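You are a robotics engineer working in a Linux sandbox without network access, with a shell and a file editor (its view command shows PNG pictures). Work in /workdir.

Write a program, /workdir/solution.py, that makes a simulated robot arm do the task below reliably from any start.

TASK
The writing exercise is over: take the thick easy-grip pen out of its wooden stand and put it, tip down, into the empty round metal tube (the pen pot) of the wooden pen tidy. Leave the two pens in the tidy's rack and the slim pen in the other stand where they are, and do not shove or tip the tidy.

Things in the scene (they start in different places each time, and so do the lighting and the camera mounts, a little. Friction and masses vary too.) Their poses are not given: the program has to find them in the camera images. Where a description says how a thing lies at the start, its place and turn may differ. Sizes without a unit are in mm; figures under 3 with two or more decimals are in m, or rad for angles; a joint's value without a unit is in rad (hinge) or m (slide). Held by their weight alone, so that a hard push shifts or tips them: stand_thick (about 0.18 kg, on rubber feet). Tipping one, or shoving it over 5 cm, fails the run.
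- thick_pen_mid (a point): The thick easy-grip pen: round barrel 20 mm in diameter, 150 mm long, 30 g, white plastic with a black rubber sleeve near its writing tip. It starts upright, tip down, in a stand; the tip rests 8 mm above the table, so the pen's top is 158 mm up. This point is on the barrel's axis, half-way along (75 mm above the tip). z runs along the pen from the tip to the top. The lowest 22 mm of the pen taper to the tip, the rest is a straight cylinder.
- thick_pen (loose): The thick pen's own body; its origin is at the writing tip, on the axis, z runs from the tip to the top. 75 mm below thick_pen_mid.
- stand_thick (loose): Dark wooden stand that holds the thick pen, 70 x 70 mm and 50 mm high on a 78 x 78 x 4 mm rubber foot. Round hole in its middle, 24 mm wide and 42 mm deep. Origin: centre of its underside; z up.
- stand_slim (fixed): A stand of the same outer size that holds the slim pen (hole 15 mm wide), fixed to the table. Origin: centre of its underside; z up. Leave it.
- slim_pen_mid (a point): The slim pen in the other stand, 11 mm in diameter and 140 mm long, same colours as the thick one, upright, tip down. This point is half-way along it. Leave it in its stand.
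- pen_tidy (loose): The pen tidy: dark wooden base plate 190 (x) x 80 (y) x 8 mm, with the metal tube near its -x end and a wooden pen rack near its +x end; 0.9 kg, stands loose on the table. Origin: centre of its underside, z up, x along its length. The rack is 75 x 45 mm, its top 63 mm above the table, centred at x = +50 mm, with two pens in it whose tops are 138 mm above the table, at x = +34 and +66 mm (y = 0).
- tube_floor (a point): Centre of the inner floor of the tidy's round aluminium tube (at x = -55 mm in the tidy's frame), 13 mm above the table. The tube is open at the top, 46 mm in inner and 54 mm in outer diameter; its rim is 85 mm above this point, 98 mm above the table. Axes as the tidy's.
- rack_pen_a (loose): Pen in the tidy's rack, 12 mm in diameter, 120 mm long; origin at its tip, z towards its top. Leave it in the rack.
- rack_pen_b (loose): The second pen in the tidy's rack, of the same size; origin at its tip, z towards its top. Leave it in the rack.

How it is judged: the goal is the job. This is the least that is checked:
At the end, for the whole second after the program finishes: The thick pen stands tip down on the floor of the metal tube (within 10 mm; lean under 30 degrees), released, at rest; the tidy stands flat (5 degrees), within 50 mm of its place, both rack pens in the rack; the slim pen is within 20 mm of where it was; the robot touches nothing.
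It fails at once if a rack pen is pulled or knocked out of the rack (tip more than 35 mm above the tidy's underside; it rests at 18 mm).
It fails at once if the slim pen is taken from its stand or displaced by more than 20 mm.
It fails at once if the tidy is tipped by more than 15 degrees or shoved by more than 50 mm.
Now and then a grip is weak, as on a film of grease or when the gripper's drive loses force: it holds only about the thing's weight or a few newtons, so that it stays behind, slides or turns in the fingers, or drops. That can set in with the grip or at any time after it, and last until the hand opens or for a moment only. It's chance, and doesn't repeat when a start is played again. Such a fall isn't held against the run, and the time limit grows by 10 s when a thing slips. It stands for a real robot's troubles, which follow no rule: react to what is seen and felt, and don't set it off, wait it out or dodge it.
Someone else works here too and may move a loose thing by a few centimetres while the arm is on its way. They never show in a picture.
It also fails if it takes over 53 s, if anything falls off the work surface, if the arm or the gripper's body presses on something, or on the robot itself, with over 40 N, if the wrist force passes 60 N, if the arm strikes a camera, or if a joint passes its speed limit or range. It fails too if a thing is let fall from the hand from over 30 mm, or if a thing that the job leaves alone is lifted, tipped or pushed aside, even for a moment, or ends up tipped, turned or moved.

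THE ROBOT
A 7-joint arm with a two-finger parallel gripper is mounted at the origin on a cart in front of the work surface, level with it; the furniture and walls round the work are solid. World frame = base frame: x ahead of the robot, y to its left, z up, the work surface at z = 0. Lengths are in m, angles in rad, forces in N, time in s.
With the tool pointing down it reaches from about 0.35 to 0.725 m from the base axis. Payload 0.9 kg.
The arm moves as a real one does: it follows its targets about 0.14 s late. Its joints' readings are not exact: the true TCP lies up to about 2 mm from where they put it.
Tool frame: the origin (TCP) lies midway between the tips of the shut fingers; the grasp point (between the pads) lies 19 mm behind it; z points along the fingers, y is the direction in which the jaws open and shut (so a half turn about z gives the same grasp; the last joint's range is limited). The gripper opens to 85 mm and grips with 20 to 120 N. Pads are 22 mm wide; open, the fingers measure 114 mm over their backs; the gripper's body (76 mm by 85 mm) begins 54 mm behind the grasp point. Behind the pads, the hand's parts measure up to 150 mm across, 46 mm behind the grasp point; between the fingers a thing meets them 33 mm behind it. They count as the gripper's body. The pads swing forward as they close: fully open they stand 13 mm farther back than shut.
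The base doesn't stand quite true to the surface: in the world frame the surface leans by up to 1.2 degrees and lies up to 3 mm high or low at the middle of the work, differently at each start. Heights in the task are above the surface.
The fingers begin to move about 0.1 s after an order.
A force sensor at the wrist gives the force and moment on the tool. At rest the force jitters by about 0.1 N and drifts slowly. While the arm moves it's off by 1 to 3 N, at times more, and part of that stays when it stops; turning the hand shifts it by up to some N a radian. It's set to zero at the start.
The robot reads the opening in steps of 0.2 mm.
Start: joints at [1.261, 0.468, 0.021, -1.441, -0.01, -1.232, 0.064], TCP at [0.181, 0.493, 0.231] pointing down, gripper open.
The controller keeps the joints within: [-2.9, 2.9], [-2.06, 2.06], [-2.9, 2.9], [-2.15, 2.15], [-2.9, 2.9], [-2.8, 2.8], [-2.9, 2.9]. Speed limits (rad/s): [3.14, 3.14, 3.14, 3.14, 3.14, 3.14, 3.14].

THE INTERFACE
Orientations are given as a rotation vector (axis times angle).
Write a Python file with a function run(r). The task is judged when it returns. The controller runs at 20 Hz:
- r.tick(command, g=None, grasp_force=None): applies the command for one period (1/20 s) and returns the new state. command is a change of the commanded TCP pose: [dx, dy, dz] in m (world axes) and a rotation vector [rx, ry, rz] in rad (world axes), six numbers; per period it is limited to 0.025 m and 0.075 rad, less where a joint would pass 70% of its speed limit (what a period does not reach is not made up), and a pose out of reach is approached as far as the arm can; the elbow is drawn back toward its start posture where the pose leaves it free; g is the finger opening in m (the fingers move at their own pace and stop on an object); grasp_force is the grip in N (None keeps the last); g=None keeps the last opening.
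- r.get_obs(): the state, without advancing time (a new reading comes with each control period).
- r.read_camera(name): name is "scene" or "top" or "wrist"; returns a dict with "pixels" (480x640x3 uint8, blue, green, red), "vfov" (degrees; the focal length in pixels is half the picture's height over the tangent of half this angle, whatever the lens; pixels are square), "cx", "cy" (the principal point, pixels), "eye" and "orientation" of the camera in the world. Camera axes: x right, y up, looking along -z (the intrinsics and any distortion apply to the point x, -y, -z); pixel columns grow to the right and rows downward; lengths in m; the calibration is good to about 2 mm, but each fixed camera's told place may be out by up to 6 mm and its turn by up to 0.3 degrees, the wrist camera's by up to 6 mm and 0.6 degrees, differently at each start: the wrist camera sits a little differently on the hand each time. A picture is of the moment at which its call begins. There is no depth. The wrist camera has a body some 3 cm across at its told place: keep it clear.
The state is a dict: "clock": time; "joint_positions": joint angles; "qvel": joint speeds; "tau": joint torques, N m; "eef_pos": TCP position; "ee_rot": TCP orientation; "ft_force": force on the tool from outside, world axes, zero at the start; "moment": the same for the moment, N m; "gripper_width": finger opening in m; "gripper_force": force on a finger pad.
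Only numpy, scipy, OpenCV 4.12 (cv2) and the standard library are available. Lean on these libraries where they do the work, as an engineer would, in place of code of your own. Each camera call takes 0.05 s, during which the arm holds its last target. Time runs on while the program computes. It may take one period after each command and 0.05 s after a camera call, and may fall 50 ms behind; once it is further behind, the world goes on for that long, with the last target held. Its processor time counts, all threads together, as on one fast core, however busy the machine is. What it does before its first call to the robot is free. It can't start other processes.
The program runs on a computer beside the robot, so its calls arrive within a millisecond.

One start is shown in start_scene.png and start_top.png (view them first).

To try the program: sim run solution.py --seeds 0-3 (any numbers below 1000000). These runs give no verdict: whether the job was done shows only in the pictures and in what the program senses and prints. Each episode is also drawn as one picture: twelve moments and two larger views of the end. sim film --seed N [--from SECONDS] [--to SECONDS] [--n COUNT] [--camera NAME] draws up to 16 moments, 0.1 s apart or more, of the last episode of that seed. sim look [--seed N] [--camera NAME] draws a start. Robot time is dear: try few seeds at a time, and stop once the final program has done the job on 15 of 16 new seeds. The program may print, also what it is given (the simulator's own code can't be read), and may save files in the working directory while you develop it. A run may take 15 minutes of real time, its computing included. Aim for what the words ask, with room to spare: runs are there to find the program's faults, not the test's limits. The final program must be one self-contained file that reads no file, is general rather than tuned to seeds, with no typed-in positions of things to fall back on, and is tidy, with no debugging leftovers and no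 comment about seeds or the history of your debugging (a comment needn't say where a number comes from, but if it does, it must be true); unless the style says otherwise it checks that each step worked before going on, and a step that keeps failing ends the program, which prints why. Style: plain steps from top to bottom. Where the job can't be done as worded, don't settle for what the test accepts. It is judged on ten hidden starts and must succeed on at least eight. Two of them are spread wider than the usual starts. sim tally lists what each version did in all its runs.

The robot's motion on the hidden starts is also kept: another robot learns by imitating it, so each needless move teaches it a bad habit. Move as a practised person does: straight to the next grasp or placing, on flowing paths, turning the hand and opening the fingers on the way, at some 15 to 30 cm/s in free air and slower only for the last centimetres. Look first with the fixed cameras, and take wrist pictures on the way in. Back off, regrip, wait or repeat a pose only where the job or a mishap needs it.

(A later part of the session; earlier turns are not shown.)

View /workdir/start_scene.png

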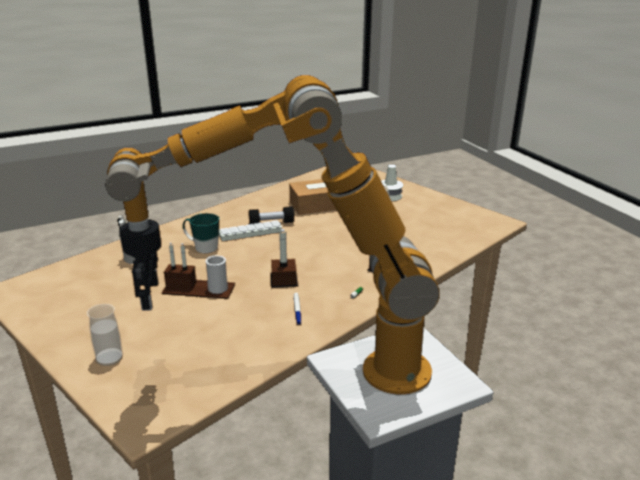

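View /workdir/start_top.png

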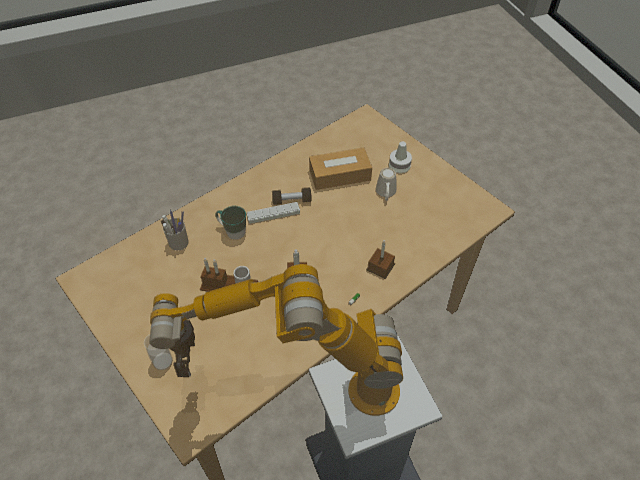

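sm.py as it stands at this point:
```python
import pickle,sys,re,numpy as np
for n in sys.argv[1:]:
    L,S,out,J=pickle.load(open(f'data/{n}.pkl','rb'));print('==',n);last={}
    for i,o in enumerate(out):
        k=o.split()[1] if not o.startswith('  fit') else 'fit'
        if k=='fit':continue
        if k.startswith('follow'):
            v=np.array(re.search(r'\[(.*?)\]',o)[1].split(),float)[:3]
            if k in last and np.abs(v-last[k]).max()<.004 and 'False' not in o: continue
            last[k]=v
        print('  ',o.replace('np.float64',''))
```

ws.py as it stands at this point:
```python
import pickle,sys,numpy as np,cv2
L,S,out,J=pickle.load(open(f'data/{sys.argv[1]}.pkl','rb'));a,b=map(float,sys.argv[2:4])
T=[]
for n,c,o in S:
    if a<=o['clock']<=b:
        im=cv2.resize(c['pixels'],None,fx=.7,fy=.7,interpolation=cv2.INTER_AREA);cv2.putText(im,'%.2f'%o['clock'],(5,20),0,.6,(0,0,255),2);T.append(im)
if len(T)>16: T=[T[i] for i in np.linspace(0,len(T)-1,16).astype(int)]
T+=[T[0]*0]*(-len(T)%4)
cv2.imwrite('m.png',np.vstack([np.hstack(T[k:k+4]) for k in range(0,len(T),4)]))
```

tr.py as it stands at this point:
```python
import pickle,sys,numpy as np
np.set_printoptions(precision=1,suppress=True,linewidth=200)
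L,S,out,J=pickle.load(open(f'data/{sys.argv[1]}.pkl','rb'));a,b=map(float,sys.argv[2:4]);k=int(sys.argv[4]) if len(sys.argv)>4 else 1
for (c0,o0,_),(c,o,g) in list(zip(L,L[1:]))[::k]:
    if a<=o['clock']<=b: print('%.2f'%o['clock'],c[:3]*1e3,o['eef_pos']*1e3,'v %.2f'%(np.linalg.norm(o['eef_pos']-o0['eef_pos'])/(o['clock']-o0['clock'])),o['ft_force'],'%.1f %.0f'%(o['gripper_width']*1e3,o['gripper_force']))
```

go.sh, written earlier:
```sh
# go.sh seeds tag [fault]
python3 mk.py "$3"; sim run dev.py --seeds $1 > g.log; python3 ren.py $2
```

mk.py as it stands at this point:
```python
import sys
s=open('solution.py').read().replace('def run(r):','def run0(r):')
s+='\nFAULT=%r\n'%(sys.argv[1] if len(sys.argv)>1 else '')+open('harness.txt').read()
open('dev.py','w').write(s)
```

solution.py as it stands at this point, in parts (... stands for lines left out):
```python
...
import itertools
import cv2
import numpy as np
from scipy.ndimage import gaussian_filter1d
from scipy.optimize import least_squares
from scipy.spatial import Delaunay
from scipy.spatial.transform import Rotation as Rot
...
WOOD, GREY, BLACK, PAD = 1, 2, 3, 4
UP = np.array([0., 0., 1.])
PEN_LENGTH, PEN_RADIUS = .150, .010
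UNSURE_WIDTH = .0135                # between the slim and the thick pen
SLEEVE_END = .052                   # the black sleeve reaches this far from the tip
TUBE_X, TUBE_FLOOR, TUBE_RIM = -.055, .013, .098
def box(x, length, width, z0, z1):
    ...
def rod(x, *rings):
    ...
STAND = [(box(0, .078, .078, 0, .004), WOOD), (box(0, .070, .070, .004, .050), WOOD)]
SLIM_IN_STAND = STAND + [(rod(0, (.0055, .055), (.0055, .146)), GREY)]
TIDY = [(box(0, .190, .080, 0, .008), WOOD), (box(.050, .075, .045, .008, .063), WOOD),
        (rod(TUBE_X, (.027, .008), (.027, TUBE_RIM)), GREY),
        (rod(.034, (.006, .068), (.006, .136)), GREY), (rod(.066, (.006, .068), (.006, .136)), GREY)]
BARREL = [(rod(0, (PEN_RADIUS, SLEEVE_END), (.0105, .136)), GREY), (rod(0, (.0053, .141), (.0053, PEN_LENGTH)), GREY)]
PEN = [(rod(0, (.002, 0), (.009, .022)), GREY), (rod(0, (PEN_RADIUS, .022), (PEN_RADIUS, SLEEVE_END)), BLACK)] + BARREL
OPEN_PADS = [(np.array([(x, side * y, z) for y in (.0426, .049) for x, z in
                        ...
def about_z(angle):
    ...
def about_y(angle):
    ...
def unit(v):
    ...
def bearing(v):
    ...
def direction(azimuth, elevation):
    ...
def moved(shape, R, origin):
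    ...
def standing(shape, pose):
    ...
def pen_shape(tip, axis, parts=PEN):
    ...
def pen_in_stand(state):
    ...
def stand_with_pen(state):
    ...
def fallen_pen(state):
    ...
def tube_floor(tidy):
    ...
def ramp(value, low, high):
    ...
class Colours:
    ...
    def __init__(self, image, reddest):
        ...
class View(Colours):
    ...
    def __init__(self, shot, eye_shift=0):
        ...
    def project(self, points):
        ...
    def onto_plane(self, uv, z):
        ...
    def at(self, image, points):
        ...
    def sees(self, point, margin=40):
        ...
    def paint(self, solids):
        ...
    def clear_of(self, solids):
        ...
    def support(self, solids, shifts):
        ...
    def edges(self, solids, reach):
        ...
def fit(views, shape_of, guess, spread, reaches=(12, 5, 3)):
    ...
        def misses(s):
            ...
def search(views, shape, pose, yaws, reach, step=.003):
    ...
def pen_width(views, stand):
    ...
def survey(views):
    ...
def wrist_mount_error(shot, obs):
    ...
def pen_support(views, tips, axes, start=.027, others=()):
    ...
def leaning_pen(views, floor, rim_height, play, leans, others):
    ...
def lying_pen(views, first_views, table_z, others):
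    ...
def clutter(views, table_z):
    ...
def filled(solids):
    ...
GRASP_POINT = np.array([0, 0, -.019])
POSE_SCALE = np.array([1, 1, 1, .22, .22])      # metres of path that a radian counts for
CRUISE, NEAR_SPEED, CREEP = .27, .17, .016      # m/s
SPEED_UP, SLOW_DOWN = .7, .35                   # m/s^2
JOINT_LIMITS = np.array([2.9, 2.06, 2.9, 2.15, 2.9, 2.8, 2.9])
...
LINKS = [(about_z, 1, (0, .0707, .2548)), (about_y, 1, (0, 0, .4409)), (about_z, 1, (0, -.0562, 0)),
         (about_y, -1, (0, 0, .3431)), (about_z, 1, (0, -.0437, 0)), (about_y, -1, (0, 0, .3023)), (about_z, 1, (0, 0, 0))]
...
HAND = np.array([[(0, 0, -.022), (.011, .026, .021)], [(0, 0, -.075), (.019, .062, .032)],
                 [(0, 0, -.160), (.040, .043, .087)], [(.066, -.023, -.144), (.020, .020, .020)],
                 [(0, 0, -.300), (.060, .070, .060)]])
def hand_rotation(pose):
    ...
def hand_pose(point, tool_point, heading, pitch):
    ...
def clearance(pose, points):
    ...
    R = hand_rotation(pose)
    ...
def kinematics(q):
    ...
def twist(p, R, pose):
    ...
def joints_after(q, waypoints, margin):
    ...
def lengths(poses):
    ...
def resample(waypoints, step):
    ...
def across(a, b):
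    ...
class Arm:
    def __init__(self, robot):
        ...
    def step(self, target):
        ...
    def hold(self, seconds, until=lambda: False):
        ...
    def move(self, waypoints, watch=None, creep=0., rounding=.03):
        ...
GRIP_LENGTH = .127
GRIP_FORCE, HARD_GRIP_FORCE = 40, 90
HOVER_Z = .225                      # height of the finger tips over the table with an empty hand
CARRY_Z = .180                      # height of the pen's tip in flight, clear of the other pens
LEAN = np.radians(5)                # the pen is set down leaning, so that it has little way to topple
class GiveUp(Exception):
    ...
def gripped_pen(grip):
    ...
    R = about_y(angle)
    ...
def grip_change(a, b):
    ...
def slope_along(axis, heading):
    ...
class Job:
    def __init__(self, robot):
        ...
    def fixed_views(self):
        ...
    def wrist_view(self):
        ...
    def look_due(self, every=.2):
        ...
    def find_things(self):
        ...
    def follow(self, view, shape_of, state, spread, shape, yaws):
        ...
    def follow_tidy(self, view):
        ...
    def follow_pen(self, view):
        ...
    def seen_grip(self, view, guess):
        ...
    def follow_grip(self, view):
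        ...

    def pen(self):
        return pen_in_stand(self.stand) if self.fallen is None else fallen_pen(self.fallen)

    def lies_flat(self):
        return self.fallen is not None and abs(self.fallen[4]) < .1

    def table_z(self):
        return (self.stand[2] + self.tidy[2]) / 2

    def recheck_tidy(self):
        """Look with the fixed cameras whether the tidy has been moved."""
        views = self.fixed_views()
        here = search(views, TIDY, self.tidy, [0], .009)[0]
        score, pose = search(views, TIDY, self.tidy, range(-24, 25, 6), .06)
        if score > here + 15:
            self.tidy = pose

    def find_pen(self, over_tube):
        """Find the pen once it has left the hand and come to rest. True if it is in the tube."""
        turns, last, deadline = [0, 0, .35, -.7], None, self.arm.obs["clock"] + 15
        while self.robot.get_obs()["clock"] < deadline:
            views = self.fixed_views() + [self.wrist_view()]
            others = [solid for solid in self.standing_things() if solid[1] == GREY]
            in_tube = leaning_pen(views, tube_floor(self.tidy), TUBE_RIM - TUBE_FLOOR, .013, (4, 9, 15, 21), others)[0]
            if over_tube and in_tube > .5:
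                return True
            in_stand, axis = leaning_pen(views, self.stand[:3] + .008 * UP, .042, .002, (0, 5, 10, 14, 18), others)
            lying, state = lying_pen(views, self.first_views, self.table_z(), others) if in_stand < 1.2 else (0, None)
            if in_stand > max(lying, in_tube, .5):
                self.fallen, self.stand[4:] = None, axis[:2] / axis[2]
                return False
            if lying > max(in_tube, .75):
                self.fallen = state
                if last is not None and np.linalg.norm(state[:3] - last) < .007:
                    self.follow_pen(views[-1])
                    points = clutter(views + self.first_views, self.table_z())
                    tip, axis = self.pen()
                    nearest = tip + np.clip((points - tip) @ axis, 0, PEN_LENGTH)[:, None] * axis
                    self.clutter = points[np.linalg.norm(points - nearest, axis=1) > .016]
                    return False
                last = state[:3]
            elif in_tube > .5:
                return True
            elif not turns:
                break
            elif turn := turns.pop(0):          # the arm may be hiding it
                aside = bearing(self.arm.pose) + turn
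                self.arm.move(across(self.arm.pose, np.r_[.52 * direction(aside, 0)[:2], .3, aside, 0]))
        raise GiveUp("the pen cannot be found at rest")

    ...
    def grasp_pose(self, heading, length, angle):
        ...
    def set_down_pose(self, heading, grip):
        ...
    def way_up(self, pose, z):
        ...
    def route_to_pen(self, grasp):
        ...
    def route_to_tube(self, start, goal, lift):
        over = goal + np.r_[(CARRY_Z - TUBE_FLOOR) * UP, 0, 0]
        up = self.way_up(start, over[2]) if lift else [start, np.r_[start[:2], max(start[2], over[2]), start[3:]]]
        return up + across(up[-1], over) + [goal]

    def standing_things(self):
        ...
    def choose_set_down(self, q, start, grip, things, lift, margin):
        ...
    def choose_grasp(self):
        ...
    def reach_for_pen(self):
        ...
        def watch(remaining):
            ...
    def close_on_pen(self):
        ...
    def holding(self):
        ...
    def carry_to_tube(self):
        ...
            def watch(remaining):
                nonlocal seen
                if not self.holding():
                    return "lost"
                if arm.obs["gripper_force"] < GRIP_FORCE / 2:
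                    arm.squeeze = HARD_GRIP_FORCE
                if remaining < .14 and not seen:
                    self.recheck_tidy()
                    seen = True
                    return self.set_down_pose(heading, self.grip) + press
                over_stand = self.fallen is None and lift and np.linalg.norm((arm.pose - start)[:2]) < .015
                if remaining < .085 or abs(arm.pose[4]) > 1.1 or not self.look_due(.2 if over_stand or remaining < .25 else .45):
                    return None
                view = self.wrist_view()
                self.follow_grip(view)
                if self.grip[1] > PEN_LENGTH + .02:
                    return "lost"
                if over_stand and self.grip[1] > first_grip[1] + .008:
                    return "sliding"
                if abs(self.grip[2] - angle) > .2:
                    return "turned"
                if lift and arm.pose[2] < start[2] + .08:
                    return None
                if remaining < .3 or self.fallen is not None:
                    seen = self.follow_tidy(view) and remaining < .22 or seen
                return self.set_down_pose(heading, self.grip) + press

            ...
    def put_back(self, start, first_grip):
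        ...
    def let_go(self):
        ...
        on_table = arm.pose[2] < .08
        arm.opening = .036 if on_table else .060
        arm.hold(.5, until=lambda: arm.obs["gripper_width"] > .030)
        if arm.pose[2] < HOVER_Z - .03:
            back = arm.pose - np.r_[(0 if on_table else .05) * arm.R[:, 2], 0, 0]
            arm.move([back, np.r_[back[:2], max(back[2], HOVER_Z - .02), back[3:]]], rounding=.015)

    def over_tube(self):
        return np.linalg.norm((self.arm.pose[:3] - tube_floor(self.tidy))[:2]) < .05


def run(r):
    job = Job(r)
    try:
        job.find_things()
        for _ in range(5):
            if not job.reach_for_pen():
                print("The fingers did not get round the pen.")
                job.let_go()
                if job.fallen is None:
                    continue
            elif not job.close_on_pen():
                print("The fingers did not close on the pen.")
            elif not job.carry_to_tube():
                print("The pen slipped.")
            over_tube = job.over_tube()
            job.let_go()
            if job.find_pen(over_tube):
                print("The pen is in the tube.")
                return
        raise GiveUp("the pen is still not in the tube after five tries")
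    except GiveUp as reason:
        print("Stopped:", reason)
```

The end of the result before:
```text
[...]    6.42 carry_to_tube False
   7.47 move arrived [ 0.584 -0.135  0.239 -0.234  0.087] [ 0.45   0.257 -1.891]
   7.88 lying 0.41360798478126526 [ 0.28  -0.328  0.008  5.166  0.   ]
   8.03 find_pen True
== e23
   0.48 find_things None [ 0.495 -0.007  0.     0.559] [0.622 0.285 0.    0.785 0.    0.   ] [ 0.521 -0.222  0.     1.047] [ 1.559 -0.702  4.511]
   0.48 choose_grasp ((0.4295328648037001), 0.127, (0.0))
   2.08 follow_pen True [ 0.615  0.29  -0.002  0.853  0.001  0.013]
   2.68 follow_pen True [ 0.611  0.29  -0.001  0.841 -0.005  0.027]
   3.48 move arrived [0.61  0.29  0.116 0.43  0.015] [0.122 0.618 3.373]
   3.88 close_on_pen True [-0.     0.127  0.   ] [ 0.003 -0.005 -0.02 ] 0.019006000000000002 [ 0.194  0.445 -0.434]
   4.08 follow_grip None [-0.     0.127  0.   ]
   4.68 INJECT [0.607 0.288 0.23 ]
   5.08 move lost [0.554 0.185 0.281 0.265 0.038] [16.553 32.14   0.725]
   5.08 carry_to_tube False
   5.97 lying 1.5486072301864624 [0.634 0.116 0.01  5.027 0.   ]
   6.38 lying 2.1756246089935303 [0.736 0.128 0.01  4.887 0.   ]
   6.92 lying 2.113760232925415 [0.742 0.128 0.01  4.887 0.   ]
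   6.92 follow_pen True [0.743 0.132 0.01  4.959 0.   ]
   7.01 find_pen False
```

```bash
cd /workdir; python3 sm.py e21 e22| grep leaning; python3 - <<'E'
import pickle,cv2,numpy as np
T=[]
for n,k in(('e21',-14),('e22',-8),('e22',-5),('e23',-5)):
    S=pickle.load(open(f'data/{n}.pkl','rb'))[1];print([round(x[2]['clock'],1) for x in S[k:k+3]]);T.append(np.hstack([c['pixels'] for k,c,o in S[k:k+3]]))
cv2.imwrite('m2.png',np.vstack(T))
E
python3 ws.py e20 15 21;python3 tr.py e20 14.6 15.6
```

View /workdir/m2.png

View /workdir/m.png

```text
   6.61 leaning -0.53 [-0.179  0.31   0.934]
   6.61 leaning -1.44 [-0.08   0.298  0.951]
   7.12 leaning -0.62 [-0.179  0.31   0.934]
   7.12 leaning -1.44 [-0.08   0.298  0.951]
   18.07 leaning 0.21 [-0.25   0.067  0.966]
   18.07 leaning -1.23 [-0.08   0.298  0.951]
   18.76 leaning 0.22 [-0.358  0.     0.934]
   18.76 leaning -1.22 [-0.08   0.298  0.951]
   19.30 leaning 0.23 [-0.358  0.     0.934]
   19.30 leaning -1.24 [-0.08   0.298  0.951]
   22.35 leaning 1.04 [-0.25   0.067  0.966]
   7.62 leaning 0.44 [-0.224 -0.129  0.966]
   7.62 leaning -1.37 [ 0.08  -0.298  0.951]
   8.03 leaning 0.51 [-0.224 -0.129  0.966]
[17.9, 18.0, 18.0]
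[7.5, 7.5, 7.6]
[7.9, 7.9, 8.0]
[6.4, 6.4, 6.5]
14.60 [-0.   0.  -0.8] [340.8 477.5  -1.5] v 0.02 [ 3.3 -2.3  2.6] 36.0 0
14.65 [-0.   0.  -0.8] [340.8 477.5  -2.3] v 0.02 [ 3.1 -2.5  2.7] 36.0 0
14.70 [-0.   0.  -0.8] [340.8 477.4  -3.1] v 0.02 [ 3.3 -1.9  3.1] 36.0 0
14.75 [-0.  0. -0.] [340.8 477.5  -3.9] v 0.02 [ 3.6 -2.1  2.9] 36.0 0
14.80 [0. 0. 0.] [341.  477.5  -4.3] v 0.01 [-1.1 -3.6 10. ] 36.0 4
14.85 [0. 0. 0.] [341.  477.5  -4.3] v 0.00 [-2.2 -4.2 11.6] 36.0 4
14.90 [0. 0. 1.] [341.6 475.2  -4.2] v 0.05 [ -8.3 -15.8  19.7] 30.3 9
14.95 [0. 0. 1.] [342.6 473.9  -3.5] v 0.03 [ 3.2 -9.7 10.8] 22.8 4
15.00 [0. 0. 0.] [342.7 473.6  -3.4] v 0.01 [-0.4 -9.  15.3] 18.6 41
15.31 [-0.   0.   1.8] [342.4 476.6  -2.8] v 0.01 [ 3.3 -2.2  2.3] 19.2 16
15.36 [0.  0.  3.5] [342.4 476.6  -2.9] v 0.00 [ 3.3 -2.2  2.7] 19.2 15
15.41 [0.  0.  5.3] [342.1 476.6  -2.4] v 0.01 [ 3.9 -1.6  2.3] 19.2 15
15.46 [0. 0. 7.] [341.8 476.3  -0.5] v 0.04 [ 3. -2.  2.] 19.2 15
15.56 [ 0.  0. 20.] [341.2 476.8   8.6] v 0.09 [ 3.3 -0.7  1.3] 16.6 89
```

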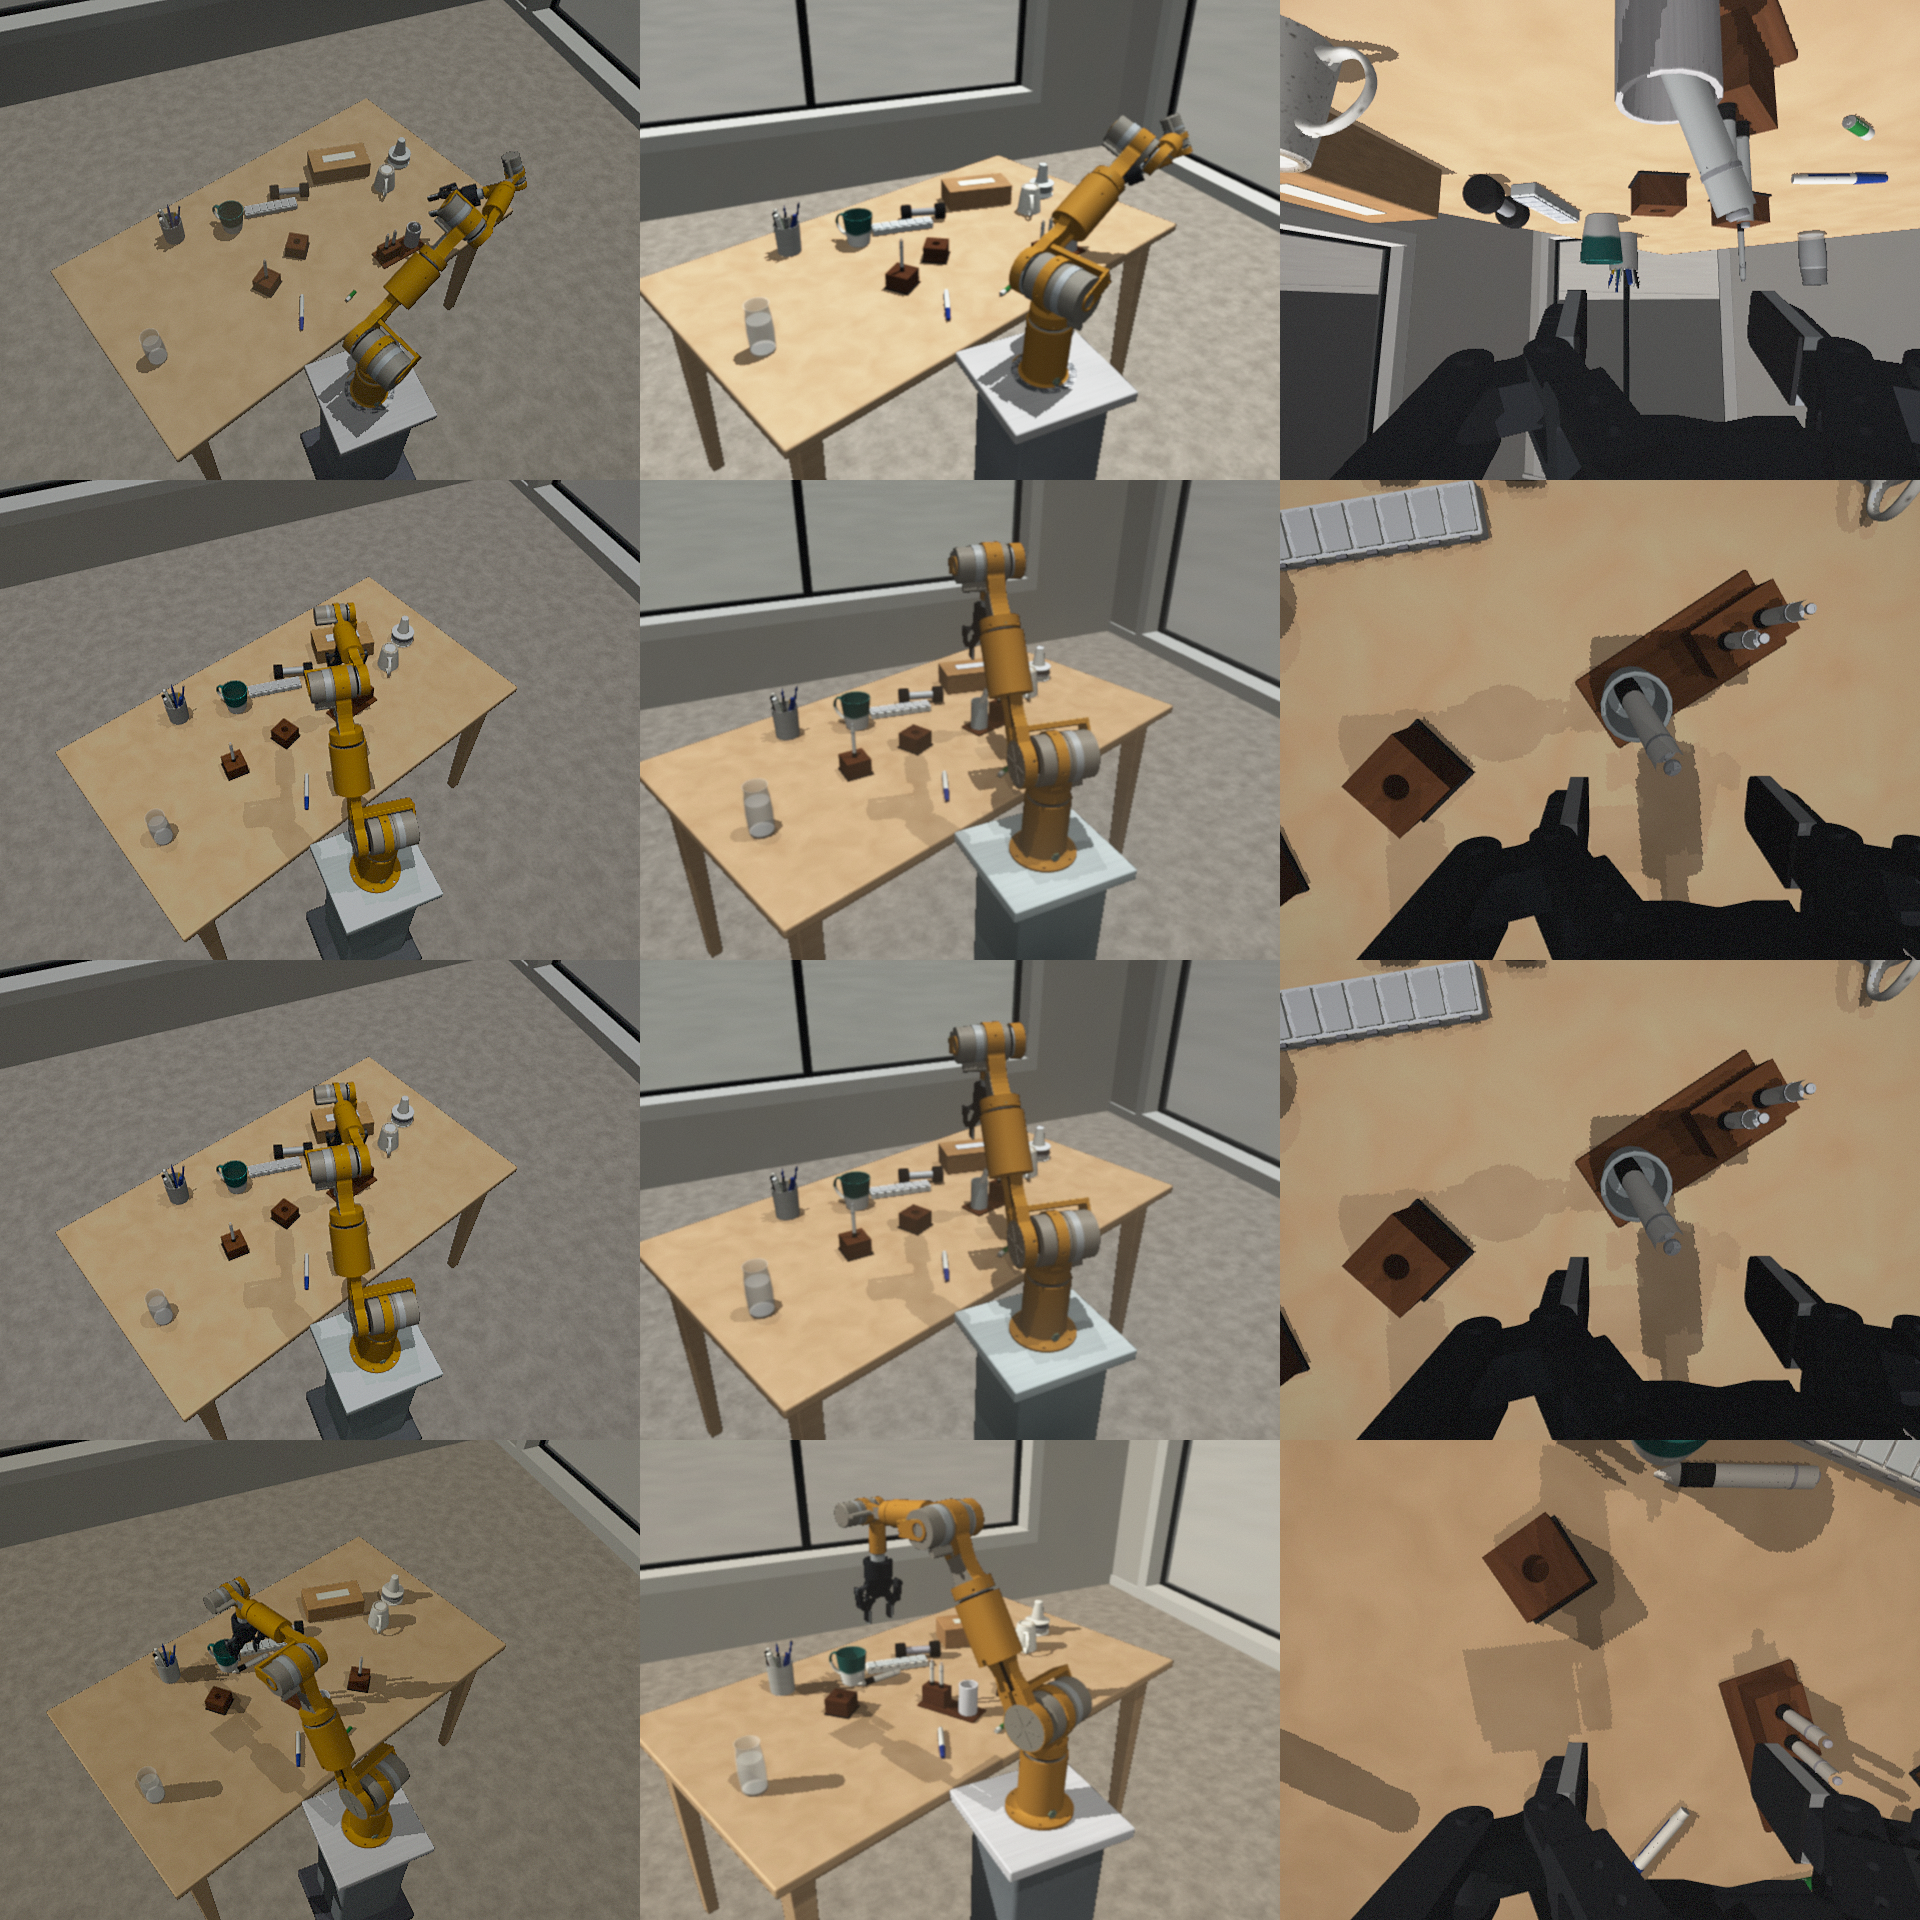

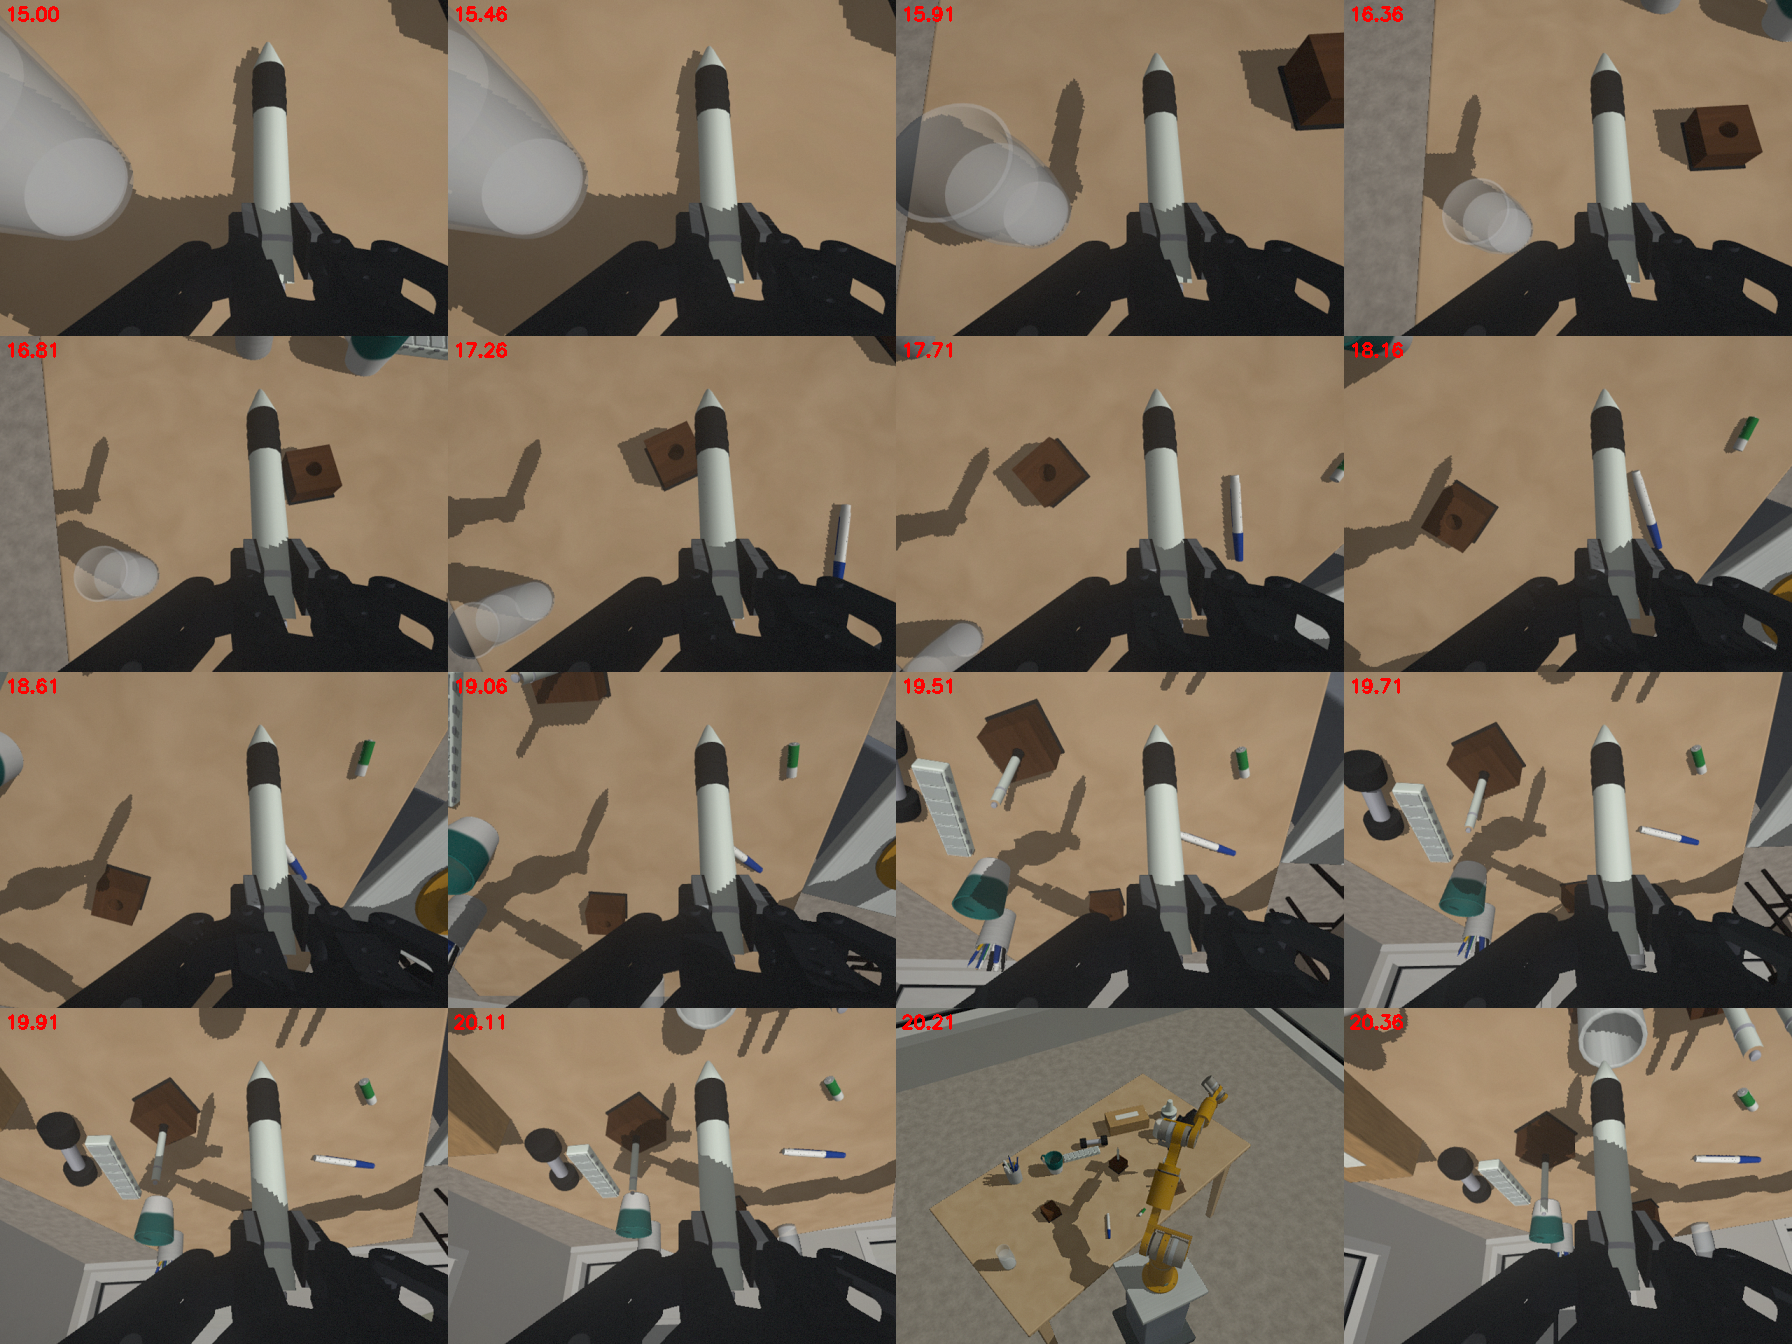

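```bash
cd /workdir; python3 - <<'E'
s=open('solution.py').read()
def rep(a,b):
    global s
    assert a in s,a
    s=s.replace(a,b)
def between(a,b,new):
    global s
    i=s.index(a);j=s.index(b,i) if b else len(s);s=s[:i]+new+s[j:]
rep("""        return up + across(up[-1], over) + [goal]""","""        looking_down = np.r_[over[:4], .2] if lift and abs(goal[4]) > .5 else over
        return up + across(up[-1], looking_down) + [over, goal]""")
rep("def find_pen(self, over_tube):","def find_pen(self, set_down):")
rep("if over_tube and in_tube > .5:","if set_down and in_tube > .15:")
rep("elif in_tube > .5:","elif in_tube > .35:")
rep("[self.wrist_view()]\n            others","[self.wrist_view()]\n            self.follow_tidy(views[-1])\n            others")
rep("if score > here + 15:","if score > here + 15 and np.linalg.norm((pose - self.tidy)[:2]) > .015:")
rep("""                if remaining < .3 or self.fallen is not None:
                    seen = self.follow_tidy(view) and remaining < .22 or seen
""","""                if self.near_tube() and view.sees(tube_floor(self.tidy) + .05 * UP):
                    seen = self.follow_tidy(view)
""")
rep("""                if remaining < .085 or abs(arm.pose[4]) > 1.1 or not self.look_due(.2 if over_stand or remaining < .25 else .45):""","""                every = .2 if over_stand or self.near_tube() else .45
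                if remaining < .085 or abs(arm.pose[4]) > 1.1 or not self.look_due(every):""")
between("    def over_tube",None,'''
def run(r):
    job = Job(r)
    try:
        job.find_things()
        for _ in range(5):
            set_down = False
            if not job.reach_for_pen():
                print("The fingers did not get round the pen.")
                if job.fallen is None:
                    job.let_go()
                    continue
            elif not job.close_on_pen():
                print("The fingers did not close on the pen.")
            elif not (set_down := job.carry_to_tube()):
                print("The pen slipped.")
            job.let_go()
            if job.find_pen(set_down):
                print("The pen is in the tube.")
                return
        raise GiveUp("the pen is still not in the tube after five tries")
    except GiveUp as reason:
        print("Stopped:", reason)
''')
rep("""    def table_z(self):""","""    def near_tube(self):
        return np.linalg.norm((self.arm.pose[:3] - tube_floor(self.tidy))[:2]) < .13

    def table_z(self):""")
open('solution.py','w').write(s)
h=open('harness.txt').read()
h=h.replace("if FAULT and s.L:","if FAULT and FAULT[0]!='M' and s.L:").replace("eval(FAULT or '0'","eval(FAULT if FAULT[:1] not in 'M' else '0'")
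h=h.replace("    f0,l0,y0=","""    if FAULT[:1]=='M':
        import copy
        ft,fp,fi=Job.follow_tidy,Job.follow_pen,Job.find_things;Z=eval(FAULT[1:]);D={}
        def fi2(s):
            fi(s);a=s.stand[0]*1e6;D['s']=.04*direction(a,0);D['t']=.04*direction(a*1.7,0);s.stand[:3]+=D['s'];s.tidy[:3]+=D['t']
        def sh(s,v,k,z,st):
            if D[k] is None: return v
            if s.arm.obs['eef_pos'][2]<z and np.linalg.norm((s.arm.pose[:3]-st)[:2])<.03:
                LOG('MOVED',D[k],s.arm.obs['eef_pos']);D[k]=None
                if k=='t': s.tidy[3]+=.15
                else: s.stand[3]+=.3
                return v
            v=copy.copy(v);v.eye=v.eye+D[k];return v
        Job.find_things=fi2
        Job.follow_pen=lambda s,v:fp(s,sh(s,v,'s',Z[0],s.stand[:3]))
        Job.follow_tidy=lambda s,v:ft(s,sh(s,v,'t',Z[1],tube_floor(s.tidy)))
    f0,l0,y0=""")
open('harness.txt','w').write(h)
E
bash go.sh 24-26 f 'M(.215,.275)' | grep -v drawn; python3 sm.py f{24..26} | grep -v leaning; python3 tr.py f24 2.5 10 2
```

```text
seed 24: ran (24.93 s, 2.98 s of it while the program computed) {'wrist_N': 2.42, 'joint_speed': 0.59}  The fingers did not get round the pen. The fingers did not close on the pen. The fingers did not get round the pen. The pen is in the tube. end 22.73
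seed 25: ran (18.75 s, 1.3 s of it while the program computed) {'wrist_N': 8.23, 'joint_speed': 0.32}  The fingers did not get round the pen. The fingers did not close on the pen. The fingers did not get round the pen. The pen is in the tube. end 16.55
seed 26: ran (13.95 s, 0.45 s of it while the program computed) {'wrist_N': 7.34, 'joint_speed': 0.24}  The pen is in the tube. end 11.75
3 run

== f24
   0.43 find_things None [ 0.493 -0.041  0.     3.351] [0.59  0.236 0.    0.    0.    0.   ] [ 0.583 -0.334  0.     0.785] [-4.766  4.371 -2.785]
   0.50 choose_grasp ((0.3170665496413255), 0.127, (0.0))
   2.25 follow_pen True [ 0.606  0.194  0.004  0.076 -0.032 -0.005]
   2.30 move slim pen [0.499 0.272 0.226 0.543 0.   ] [-17.257  10.578   2.804]
   2.35 choose_grasp ((-0.5194699258976616), 0.127, (0.0))
   4.52 follow_pen True [ 0.612 -0.387 -0.004  0.866  0.069 -0.   ]
   5.07 follow_pen True [ 0.608 -0.386 -0.003  0.862  0.042 -0.065]
   5.27 MOVED [ 0.015 -0.037  0.   ] [ 0.611 -0.371  0.2  ]
   5.33 follow_pen True [ 0.592 -0.349 -0.002  0.864 -0.018 -0.087]
   7.02 move arrived [ 0.568 -0.352  0.108 -0.519  0.287] [-1.358  1.248  3.735]
   7.47 close_on_pen False [0.    0.125 0.002] [0. 0. 0.] 0.000442 [0.323 1.86  0.994]
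   8.82 move arrived [ 0.556 -0.345  0.205 -0.519  0.287] [-0.264  1.633 -1.699]
   8.97 follow_tidy False [ 0.587 -0.034  0.013]
   9.26 lying 0.47970625250442445 [ 0.496 -0.094  0.034  5.864 -0.349]
   9.41 follow_tidy False [ 0.587 -0.034  0.013]
   9.77 lying 0.39987709610565125 [ 0.496 -0.094  0.034  5.864 -0.349]
   9.92 follow_tidy False [ 0.587 -0.034  0.013]
   10.18 lying 0.05382747948169708 [ 0.82  -0.058  0.01   2.513  0.   ]
   11.88 move arrived [ 0.509 -0.106  0.3   -0.206  0.   ] [ 0.408 -1.182 -0.24 ]
   12.03 follow_tidy True [ 0.59  -0.042  0.014]
   12.36 lying 0.5702292323112488 [0.322 0.116 0.01  5.864 0.   ]
   12.36 find_pen False
   12.43 choose_grasp ((-0.5229326140627248), 0.127, (-0.1818261280187064))
   13.18 follow_pen True [ 0.597 -0.35  -0.004  0.866  0.054 -0.019]
   13.18 move slim pen [ 0.557 -0.231  0.262 -0.366  0.061] [-7.366 20.533  7.049]
   13.22 choose_grasp ((0.30991292588064484), 0.127, (0.0))
   14.57 follow_pen True [ 0.584  0.233  0.004  0.08  -0.045  0.063]
   15.38 follow_pen True [ 0.588  0.231  0.009  0.082 -0.005 -0.011]
   16.02 move arrived [0.586 0.23  0.124 0.31  0.029] [0.373 1.066 3.491]
   16.43 close_on_pen True [0.    0.128 0.   ] [ 0.    -0.003 -0.013] 0.019006000000000002 [-0.596  1.511  0.726]
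   16.62 follow_grip None [0.    0.128 0.   ]
   17.87 follow_tidy False [ 0.59  -0.042  0.014]
   18.03 follow_tidy True [ 0.594 -0.043  0.016]
   18.46 follow_tidy False [ 0.594 -0.043  0.016]
   18.68 follow_tidy False [ 0.594 -0.043  0.016]
   18.82 recheck_tidy None
   18.93 MOVED [ 0.04  -0.005  0.   ] [ 0.582 -0.038  0.244]
   18.99 follow_tidy False [ 0.54  -0.023  0.016]
   19.14 recheck_tidy None
   19.32 follow_tidy False [ 0.54  -0.023  0.016]
   19.47 recheck_tidy None
   19.62 follow_tidy True [ 0.552 -0.037  0.015]
   21.38 move arrived [ 0.542 -0.036  0.117 -0.07   0.087] [0.044 1.437 2.916]
   21.38 carry_to_tube True
   22.53 move arrived [ 0.538 -0.036  0.205 -0.07   0.087] [-0.166  1.658 -1.661]
   22.73 find_pen True
== f25
   0.38 find_things None [0.573 0.128 0.    3.142] [ 0.586 -0.134  0.     1.047  0.     0.   ] [ 0.405 -0.291  0.     1.309] [ 2.513  3.473 -0.396]
   0.47 choose_grasp ((-0.2920436553401623), 0.127, (0.0))
   3.32 follow_pen True [ 0.585 -0.17  -0.002  0.928  0.009 -0.02 ]
   3.32 move slim pen [ 0.534 -0.054  0.226 -0.046  0.   ] [-9.189 15.74   3.027]
   3.37 choose_grasp ((-0.6230650425126176), 0.127, (0.0))
   4.23 follow_pen True [ 0.4   -0.337 -0.     1.551 -0.286 -0.205]
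   4.78 follow_pen True [ 0.398 -0.333  0.002  1.547 -0.336 -0.164]
   4.98 MOVED [-0.012 -0.038  0.   ] [ 0.382 -0.335  0.193]
   5.06 follow_pen True [ 0.409 -0.293  0.002  1.557 -0.304  0.126]
   6.35 move arrived [ 0.391 -0.291  0.116 -0.623  0.257] [ 0.854 -0.404  4.01 ]
   6.80 close_on_pen False [ 0.     0.125 -0.   ] [0. 0. 0.] 0.000442 [ 0.24   0.503 -0.014]
   8.10 move arrived [ 0.38  -0.284  0.205 -0.623  0.257] [-0.79  -0.012 -1.887]
   8.25 follow_tidy False [0.614 0.091 0.013]
   8.68 lying 0.40674033761024475 [ 0.274 -0.322  0.013  1.955  0.   ]
   8.68 find_pen False
   8.68 choose_grasp ((-0.6204737553365569), 0.127, (-4.981882141544235e-17))
   8.78 move slim pen [ 0.381 -0.284  0.206 -0.623  0.252] [-0.539  0.578 -0.496]
   8.83 choose_grasp ((-0.28310754741101724), 0.127, (0.0))
   9.54 follow_pen True [ 0.593 -0.128 -0.001  0.922  0.036  0.038]
   10.94 move arrived [ 0.593 -0.131  0.114 -0.283  0.015] [ 0.769 -0.224  4.085]
   11.34 close_on_pen True [-0.     0.128  0.   ] [ 0.003 -0.007 -0.031] 0.019006000000000002 [0.253 0.048 1.069]
   11.54 follow_grip None [-0.     0.128  0.   ]
   12.59 follow_tidy True [0.626 0.094 0.012]
   13.14 MOVED [-0.014 -0.038  0.   ] [0.619 0.076 0.272]
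   13.19 follow_tidy True [0.642 0.131 0.012]
   15.20 move touched [0.634 0.13  0.118 0.147 0.087] [ 0.106  0.088 -0.624]
   15.20 carry_to_tube True
   16.35 move arrived [0.629 0.129 0.205 0.147 0.087] [ 0.011  1.199 -1.582]
   16.55 find_pen True
== f26
   0.41 find_things None [0.421 0.299 0.    5.236] [ 0.571 -0.18   0.     0.524  0.     0.   ] [ 0.628 -0.062  0.     1.047] [4.771 1.028 0.902]
   0.41 choose_grasp ((-0.23956304708056073), 0.127, (0.0))
   3.11 follow_pen False [ 0.574 -0.14   0.     0.524  0.     0.   ]
   3.31 follow_pen True [ 0.582 -0.155 -0.013  0.618  0.005  0.006]
   3.71 MOVED [0.003 0.04  0.   ] [ 0.572 -0.139  0.206]
   3.77 follow_pen True [ 0.577 -0.189 -0.012  0.61  -0.012 -0.015]
   3.92 follow_pen True [ 0.577 -0.185 -0.004  0.604 -0.012 -0.002]
   4.83 move arrived [ 0.576 -0.184  0.11  -0.24   0.015] [0.507 0.342 2.904]
   5.22 close_on_pen True [ 0.     0.126 -0.   ] [ 0.003 -0.005 -0.049] 0.019006000000000002 [-0.153  0.319 -1.277]
   5.42 follow_grip None [ 0.     0.126 -0.   ]
   7.83 follow_tidy True [0.365 0.339 0.013]
   8.22 follow_tidy True [0.367 0.337 0.007]
   8.43 MOVED [-0.04  -0.001  0.   ] [0.368 0.319 0.263]
   8.50 follow_tidy True [0.409 0.337 0.   ]
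   8.65 follow_tidy True [0.409 0.337 0.006]
   10.40 move arrived [0.404 0.329 0.108 0.776 0.087] [0.165 0.365 2.099]
   10.40 carry_to_tube True
   11.60 move arrived [0.4   0.326 0.205 0.776 0.087] [ 0.106  0.315 -2.188]
   11.75 find_pen True
2.50 [ 0.7 -4.9 -0. ] [499.  269.4 227.9] v 0.00 [0.4 1.9 0.3] 59.9 0
2.60 [ 1.1 -8.1 -0. ] [499.7 265.9 226.9] v 0.06 [0.6 3.6 0.8] 59.9 0
2.70 [  1.6 -11.3  -0. ] [501.1 254.5 225.7] v 0.13 [1.3 2.4 0.2] 59.9 0
2.80 [  1.7 -12.5  -0. ] [503.8 235.5 226. ] v 0.22 [ 4.1  2.3 -0.8] 59.9 0
2.90 [  1.7 -12.5  -0. ] [507.6 210.7 226.5] v 0.26 [ 0.5  1.4 -1. ] 59.9 0
3.00 [  1.7 -12.5  -0. ] [511.1 185.6 226.6] v 0.25 [ 2.1  2.8 -0.3] 59.9 0
3.10 [  1.7 -12.5  -0. ] [514.6 160.5 226.6] v 0.25 [ 1.6  1.8 -0.6] 59.9 0
3.20 [  1.7 -12.5  -0. ] [518.1 135.6 226.5] v 0.25 [-0.1  1.6  1.3] 59.9 0
3.30 [  1.7 -12.5  -0. ] [521.6 110.5 226.5] v 0.25 [2.4 1.7 1.1] 59.9 0
3.40 [  1.7 -12.5  -0. ] [525.1  85.5 226.4] v 0.25 [2.9 2.5 1.4] 59.9 0
3.50 [  1.7 -12.5  -0. ] [528.2  60.4 226.7] v 0.25 [ 0.4  0.9 -0.4] 59.9 0
3.60 [  1.7 -12.5  -0. ] [530.8  35.1 227.2] v 0.25 [1.4 1.2 0.5] 59.9 0
3.70 [  1.7 -12.5  -0. ] [534.6  10.2 227.6] v 0.25 [ 1.8  3.6 -0.9] 59.9 0
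3.80 [  1.7 -12.5  -0. ] [538.  -14.8 227.6] v 0.25 [ 2.3  3.4 -0.2] 59.9 0
3.90 [  1.7 -12.5  -0. ] [541.5 -39.8 227.5] v 0.25 [ 3.2  2.  -0.3] 59.9 0
4.00 [  1.7 -12.5  -0. ] [544.9 -65.  227.6] v 0.26 [ 1.6  2.5 -1.5] 59.9 0
4.10 [  1.7 -12.5  -0. ] [548.2 -90.9 227.7] v 0.26 [ 1.8  4.  -0.4] 59.9 0
4.20 [  1.7 -12.5  -0. ] [ 551.2 -117.2  228. ] v 0.26 [1.6 3.  0.9] 50.2 0
4.30 [  1.7 -12.5  -0. ] [ 554.6 -142.1  227.9] v 0.25 [ 1.3  2.9 -0.3] 49.9 0
4.40 [  1.7 -12.5  -0. ] [ 558.2 -166.7  227.9] v 0.25 [ 2.1  3.5 -0.4] 49.9 0
4.62 [  5.6 -19.2  -0.5] [ 563.2 -201.2  227.2] v 0.07 [ 0.5  5.1 -0.1] 49.9 0
4.77 [  5.5 -19.2  -0.5] [ 574.7 -233.2  227.1] v 0.23 [2.2 3.2 0.7] 49.9 0
4.92 [  5.1 -19.3  -1.4] [ 588.3 -278.5  226.3] v 0.34 [ 4.6 -0.5 -0.9] 49.9 0
5.02 [  4.5 -18.9  -4.8] [ 594.5 -304.3  224.8] v 0.27 [3.3 3.4 0.8] 49.9 0
5.17 [  2.5 -13.4 -14.6] [ 606.2 -347.7  216.5] v 0.26 [ 2.4  1.6 -0.2] 49.9 0
5.38 [-2.7  4.6  0.1] [ 611.6 -384.   177.7] v 0.26 [ 4.1  1.1 -1.4] 49.9 0
5.58 [-2.4  3.9  0.3] [ 606.4 -380.   175.2] v 0.04 [ 3.3  2.4 -0.1] 49.9 0
5.80 [-2.9  4.4 -2.6] [ 601.4 -371.4  176.3] v 0.05 [3.6 2.7 0.2] 49.9 0
6.03 [ -2.7   3.7 -10.5] [ 595.3 -361.9  169.4] v 0.07 [3.2 2.4 0.6] 49.9 0
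6.23 [-2.5  1.  -3.5] [ 590.5 -354.8  147. ] v 0.15 [ 2.   2.1 -0.3] 49.9 0
6.47 [-2.8  0.4 -1.5] [ 584.6 -351.7  138. ] v 0.04 [2.6 2.2 0.6] 49.9 0
6.67 [-2.9 -0.1 -3.1] [ 579.7 -350.8  134.5] v 0.04 [2.1 2.8 0.2] 49.9 0
6.77 [-2.8 -0.2 -5.7] [ 579.8 -351.9  132.2] v 0.04 [3.7 2.3 0.7] 49.9 0
6.87 [-0.5 -0.1 -2.7] [ 574.8 -352.   123.7] v 0.11 [ 3.4  1.7 -0.5] 49.9 0
6.97 [-0.1 -0.  -0.8] [ 568.1 -351.1  114. ] v 0.11 [ 2.1  2.  -0.4] 49.9 0
7.07 [0. 0. 0.] [ 566.7 -351.6  110. ] v 0.03 [2.9 2.9 0.2] 49.9 0
7.17 [0. 0. 0.] [ 567.6 -351.6  109. ] v 0.02 [ 3.4  1.7 -0.6] 44.2 0
7.27 [0. 0. 0.] [ 568.8 -350.3  108.7] v 0.01 [ 2.9  2.3 -0.1] 29.2 0
7.37 [0. 0. 0.] [ 568.8 -350.3  108.7] v 0.00 [ 3.1  2.1 -0.3] 14.1 0
7.52 [0. 0. 0.] [ 568.5 -350.6  108.7] v 0.00 [ 2.9  2.2 -0.1] 0.0 0
7.62 [0. 0. 0.] [ 568.3 -350.8  108.7] v 0.00 [ 3.   2.3 -0.1] 6.0 0
7.72 [0. 0. 0.] [ 568.2 -350.8  108.6] v 0.00 [ 3.   2.3 -0.1] 20.8 0
7.82 [0. 0. 0.] [ 568.2 -350.8  108.6] v 0.00 [ 2.9  2.2 -0.2] 35.8 0
7.92 [-0.9  0.5  3.4] [ 568.2 -350.7  108.8] v 0.00 [ 3.   2.  -0.2] 50.6 0
8.02 [-1.7  1.   6.7] [ 567.7 -350.6  112.2] v 0.05 [3.8 2.3 0.5] 59.9 0
8.12 [-1.9  1.1  8.2] [ 564.8 -348.9  121.7] v 0.12 [ 3.9  2.5 -0.6] 59.9 0
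8.22 [-1.2  0.7  8.4] [ 561.1 -346.9  136.9] v 0.17 [ 4.2  1.9 -1.4] 59.9 0
8.32 [-0.3  0.2  7.4] [ 556.7 -344.3  152.5] v 0.16 [ 3.   1.3 -0.9] 59.9 0
8.42 [-0.   0.   5.8] [ 555.  -343.3  168.5] v 0.16 [ 2.9  1.3 -0.9] 59.9 0
8.52 [-0.   0.   4.2] [ 554.8 -343.2  182.1] v 0.13 [2.6 2.4 0.1] 59.9 0
8.62 [-0.   0.   2.6] [ 555.3 -343.4  192.4] v 0.09 [ 2.5  3.6 -0.1] 59.9 0
8.72 [-0.   0.   1.2] [ 555.6 -343.6  199.3] v 0.06 [ 2.8  2.6 -0.3] 59.9 0
8.82 [-0.   0.   0.4] [ 555.7 -343.7  203.3] v 0.03 [3.6 2.  0.2] 59.9 0
```

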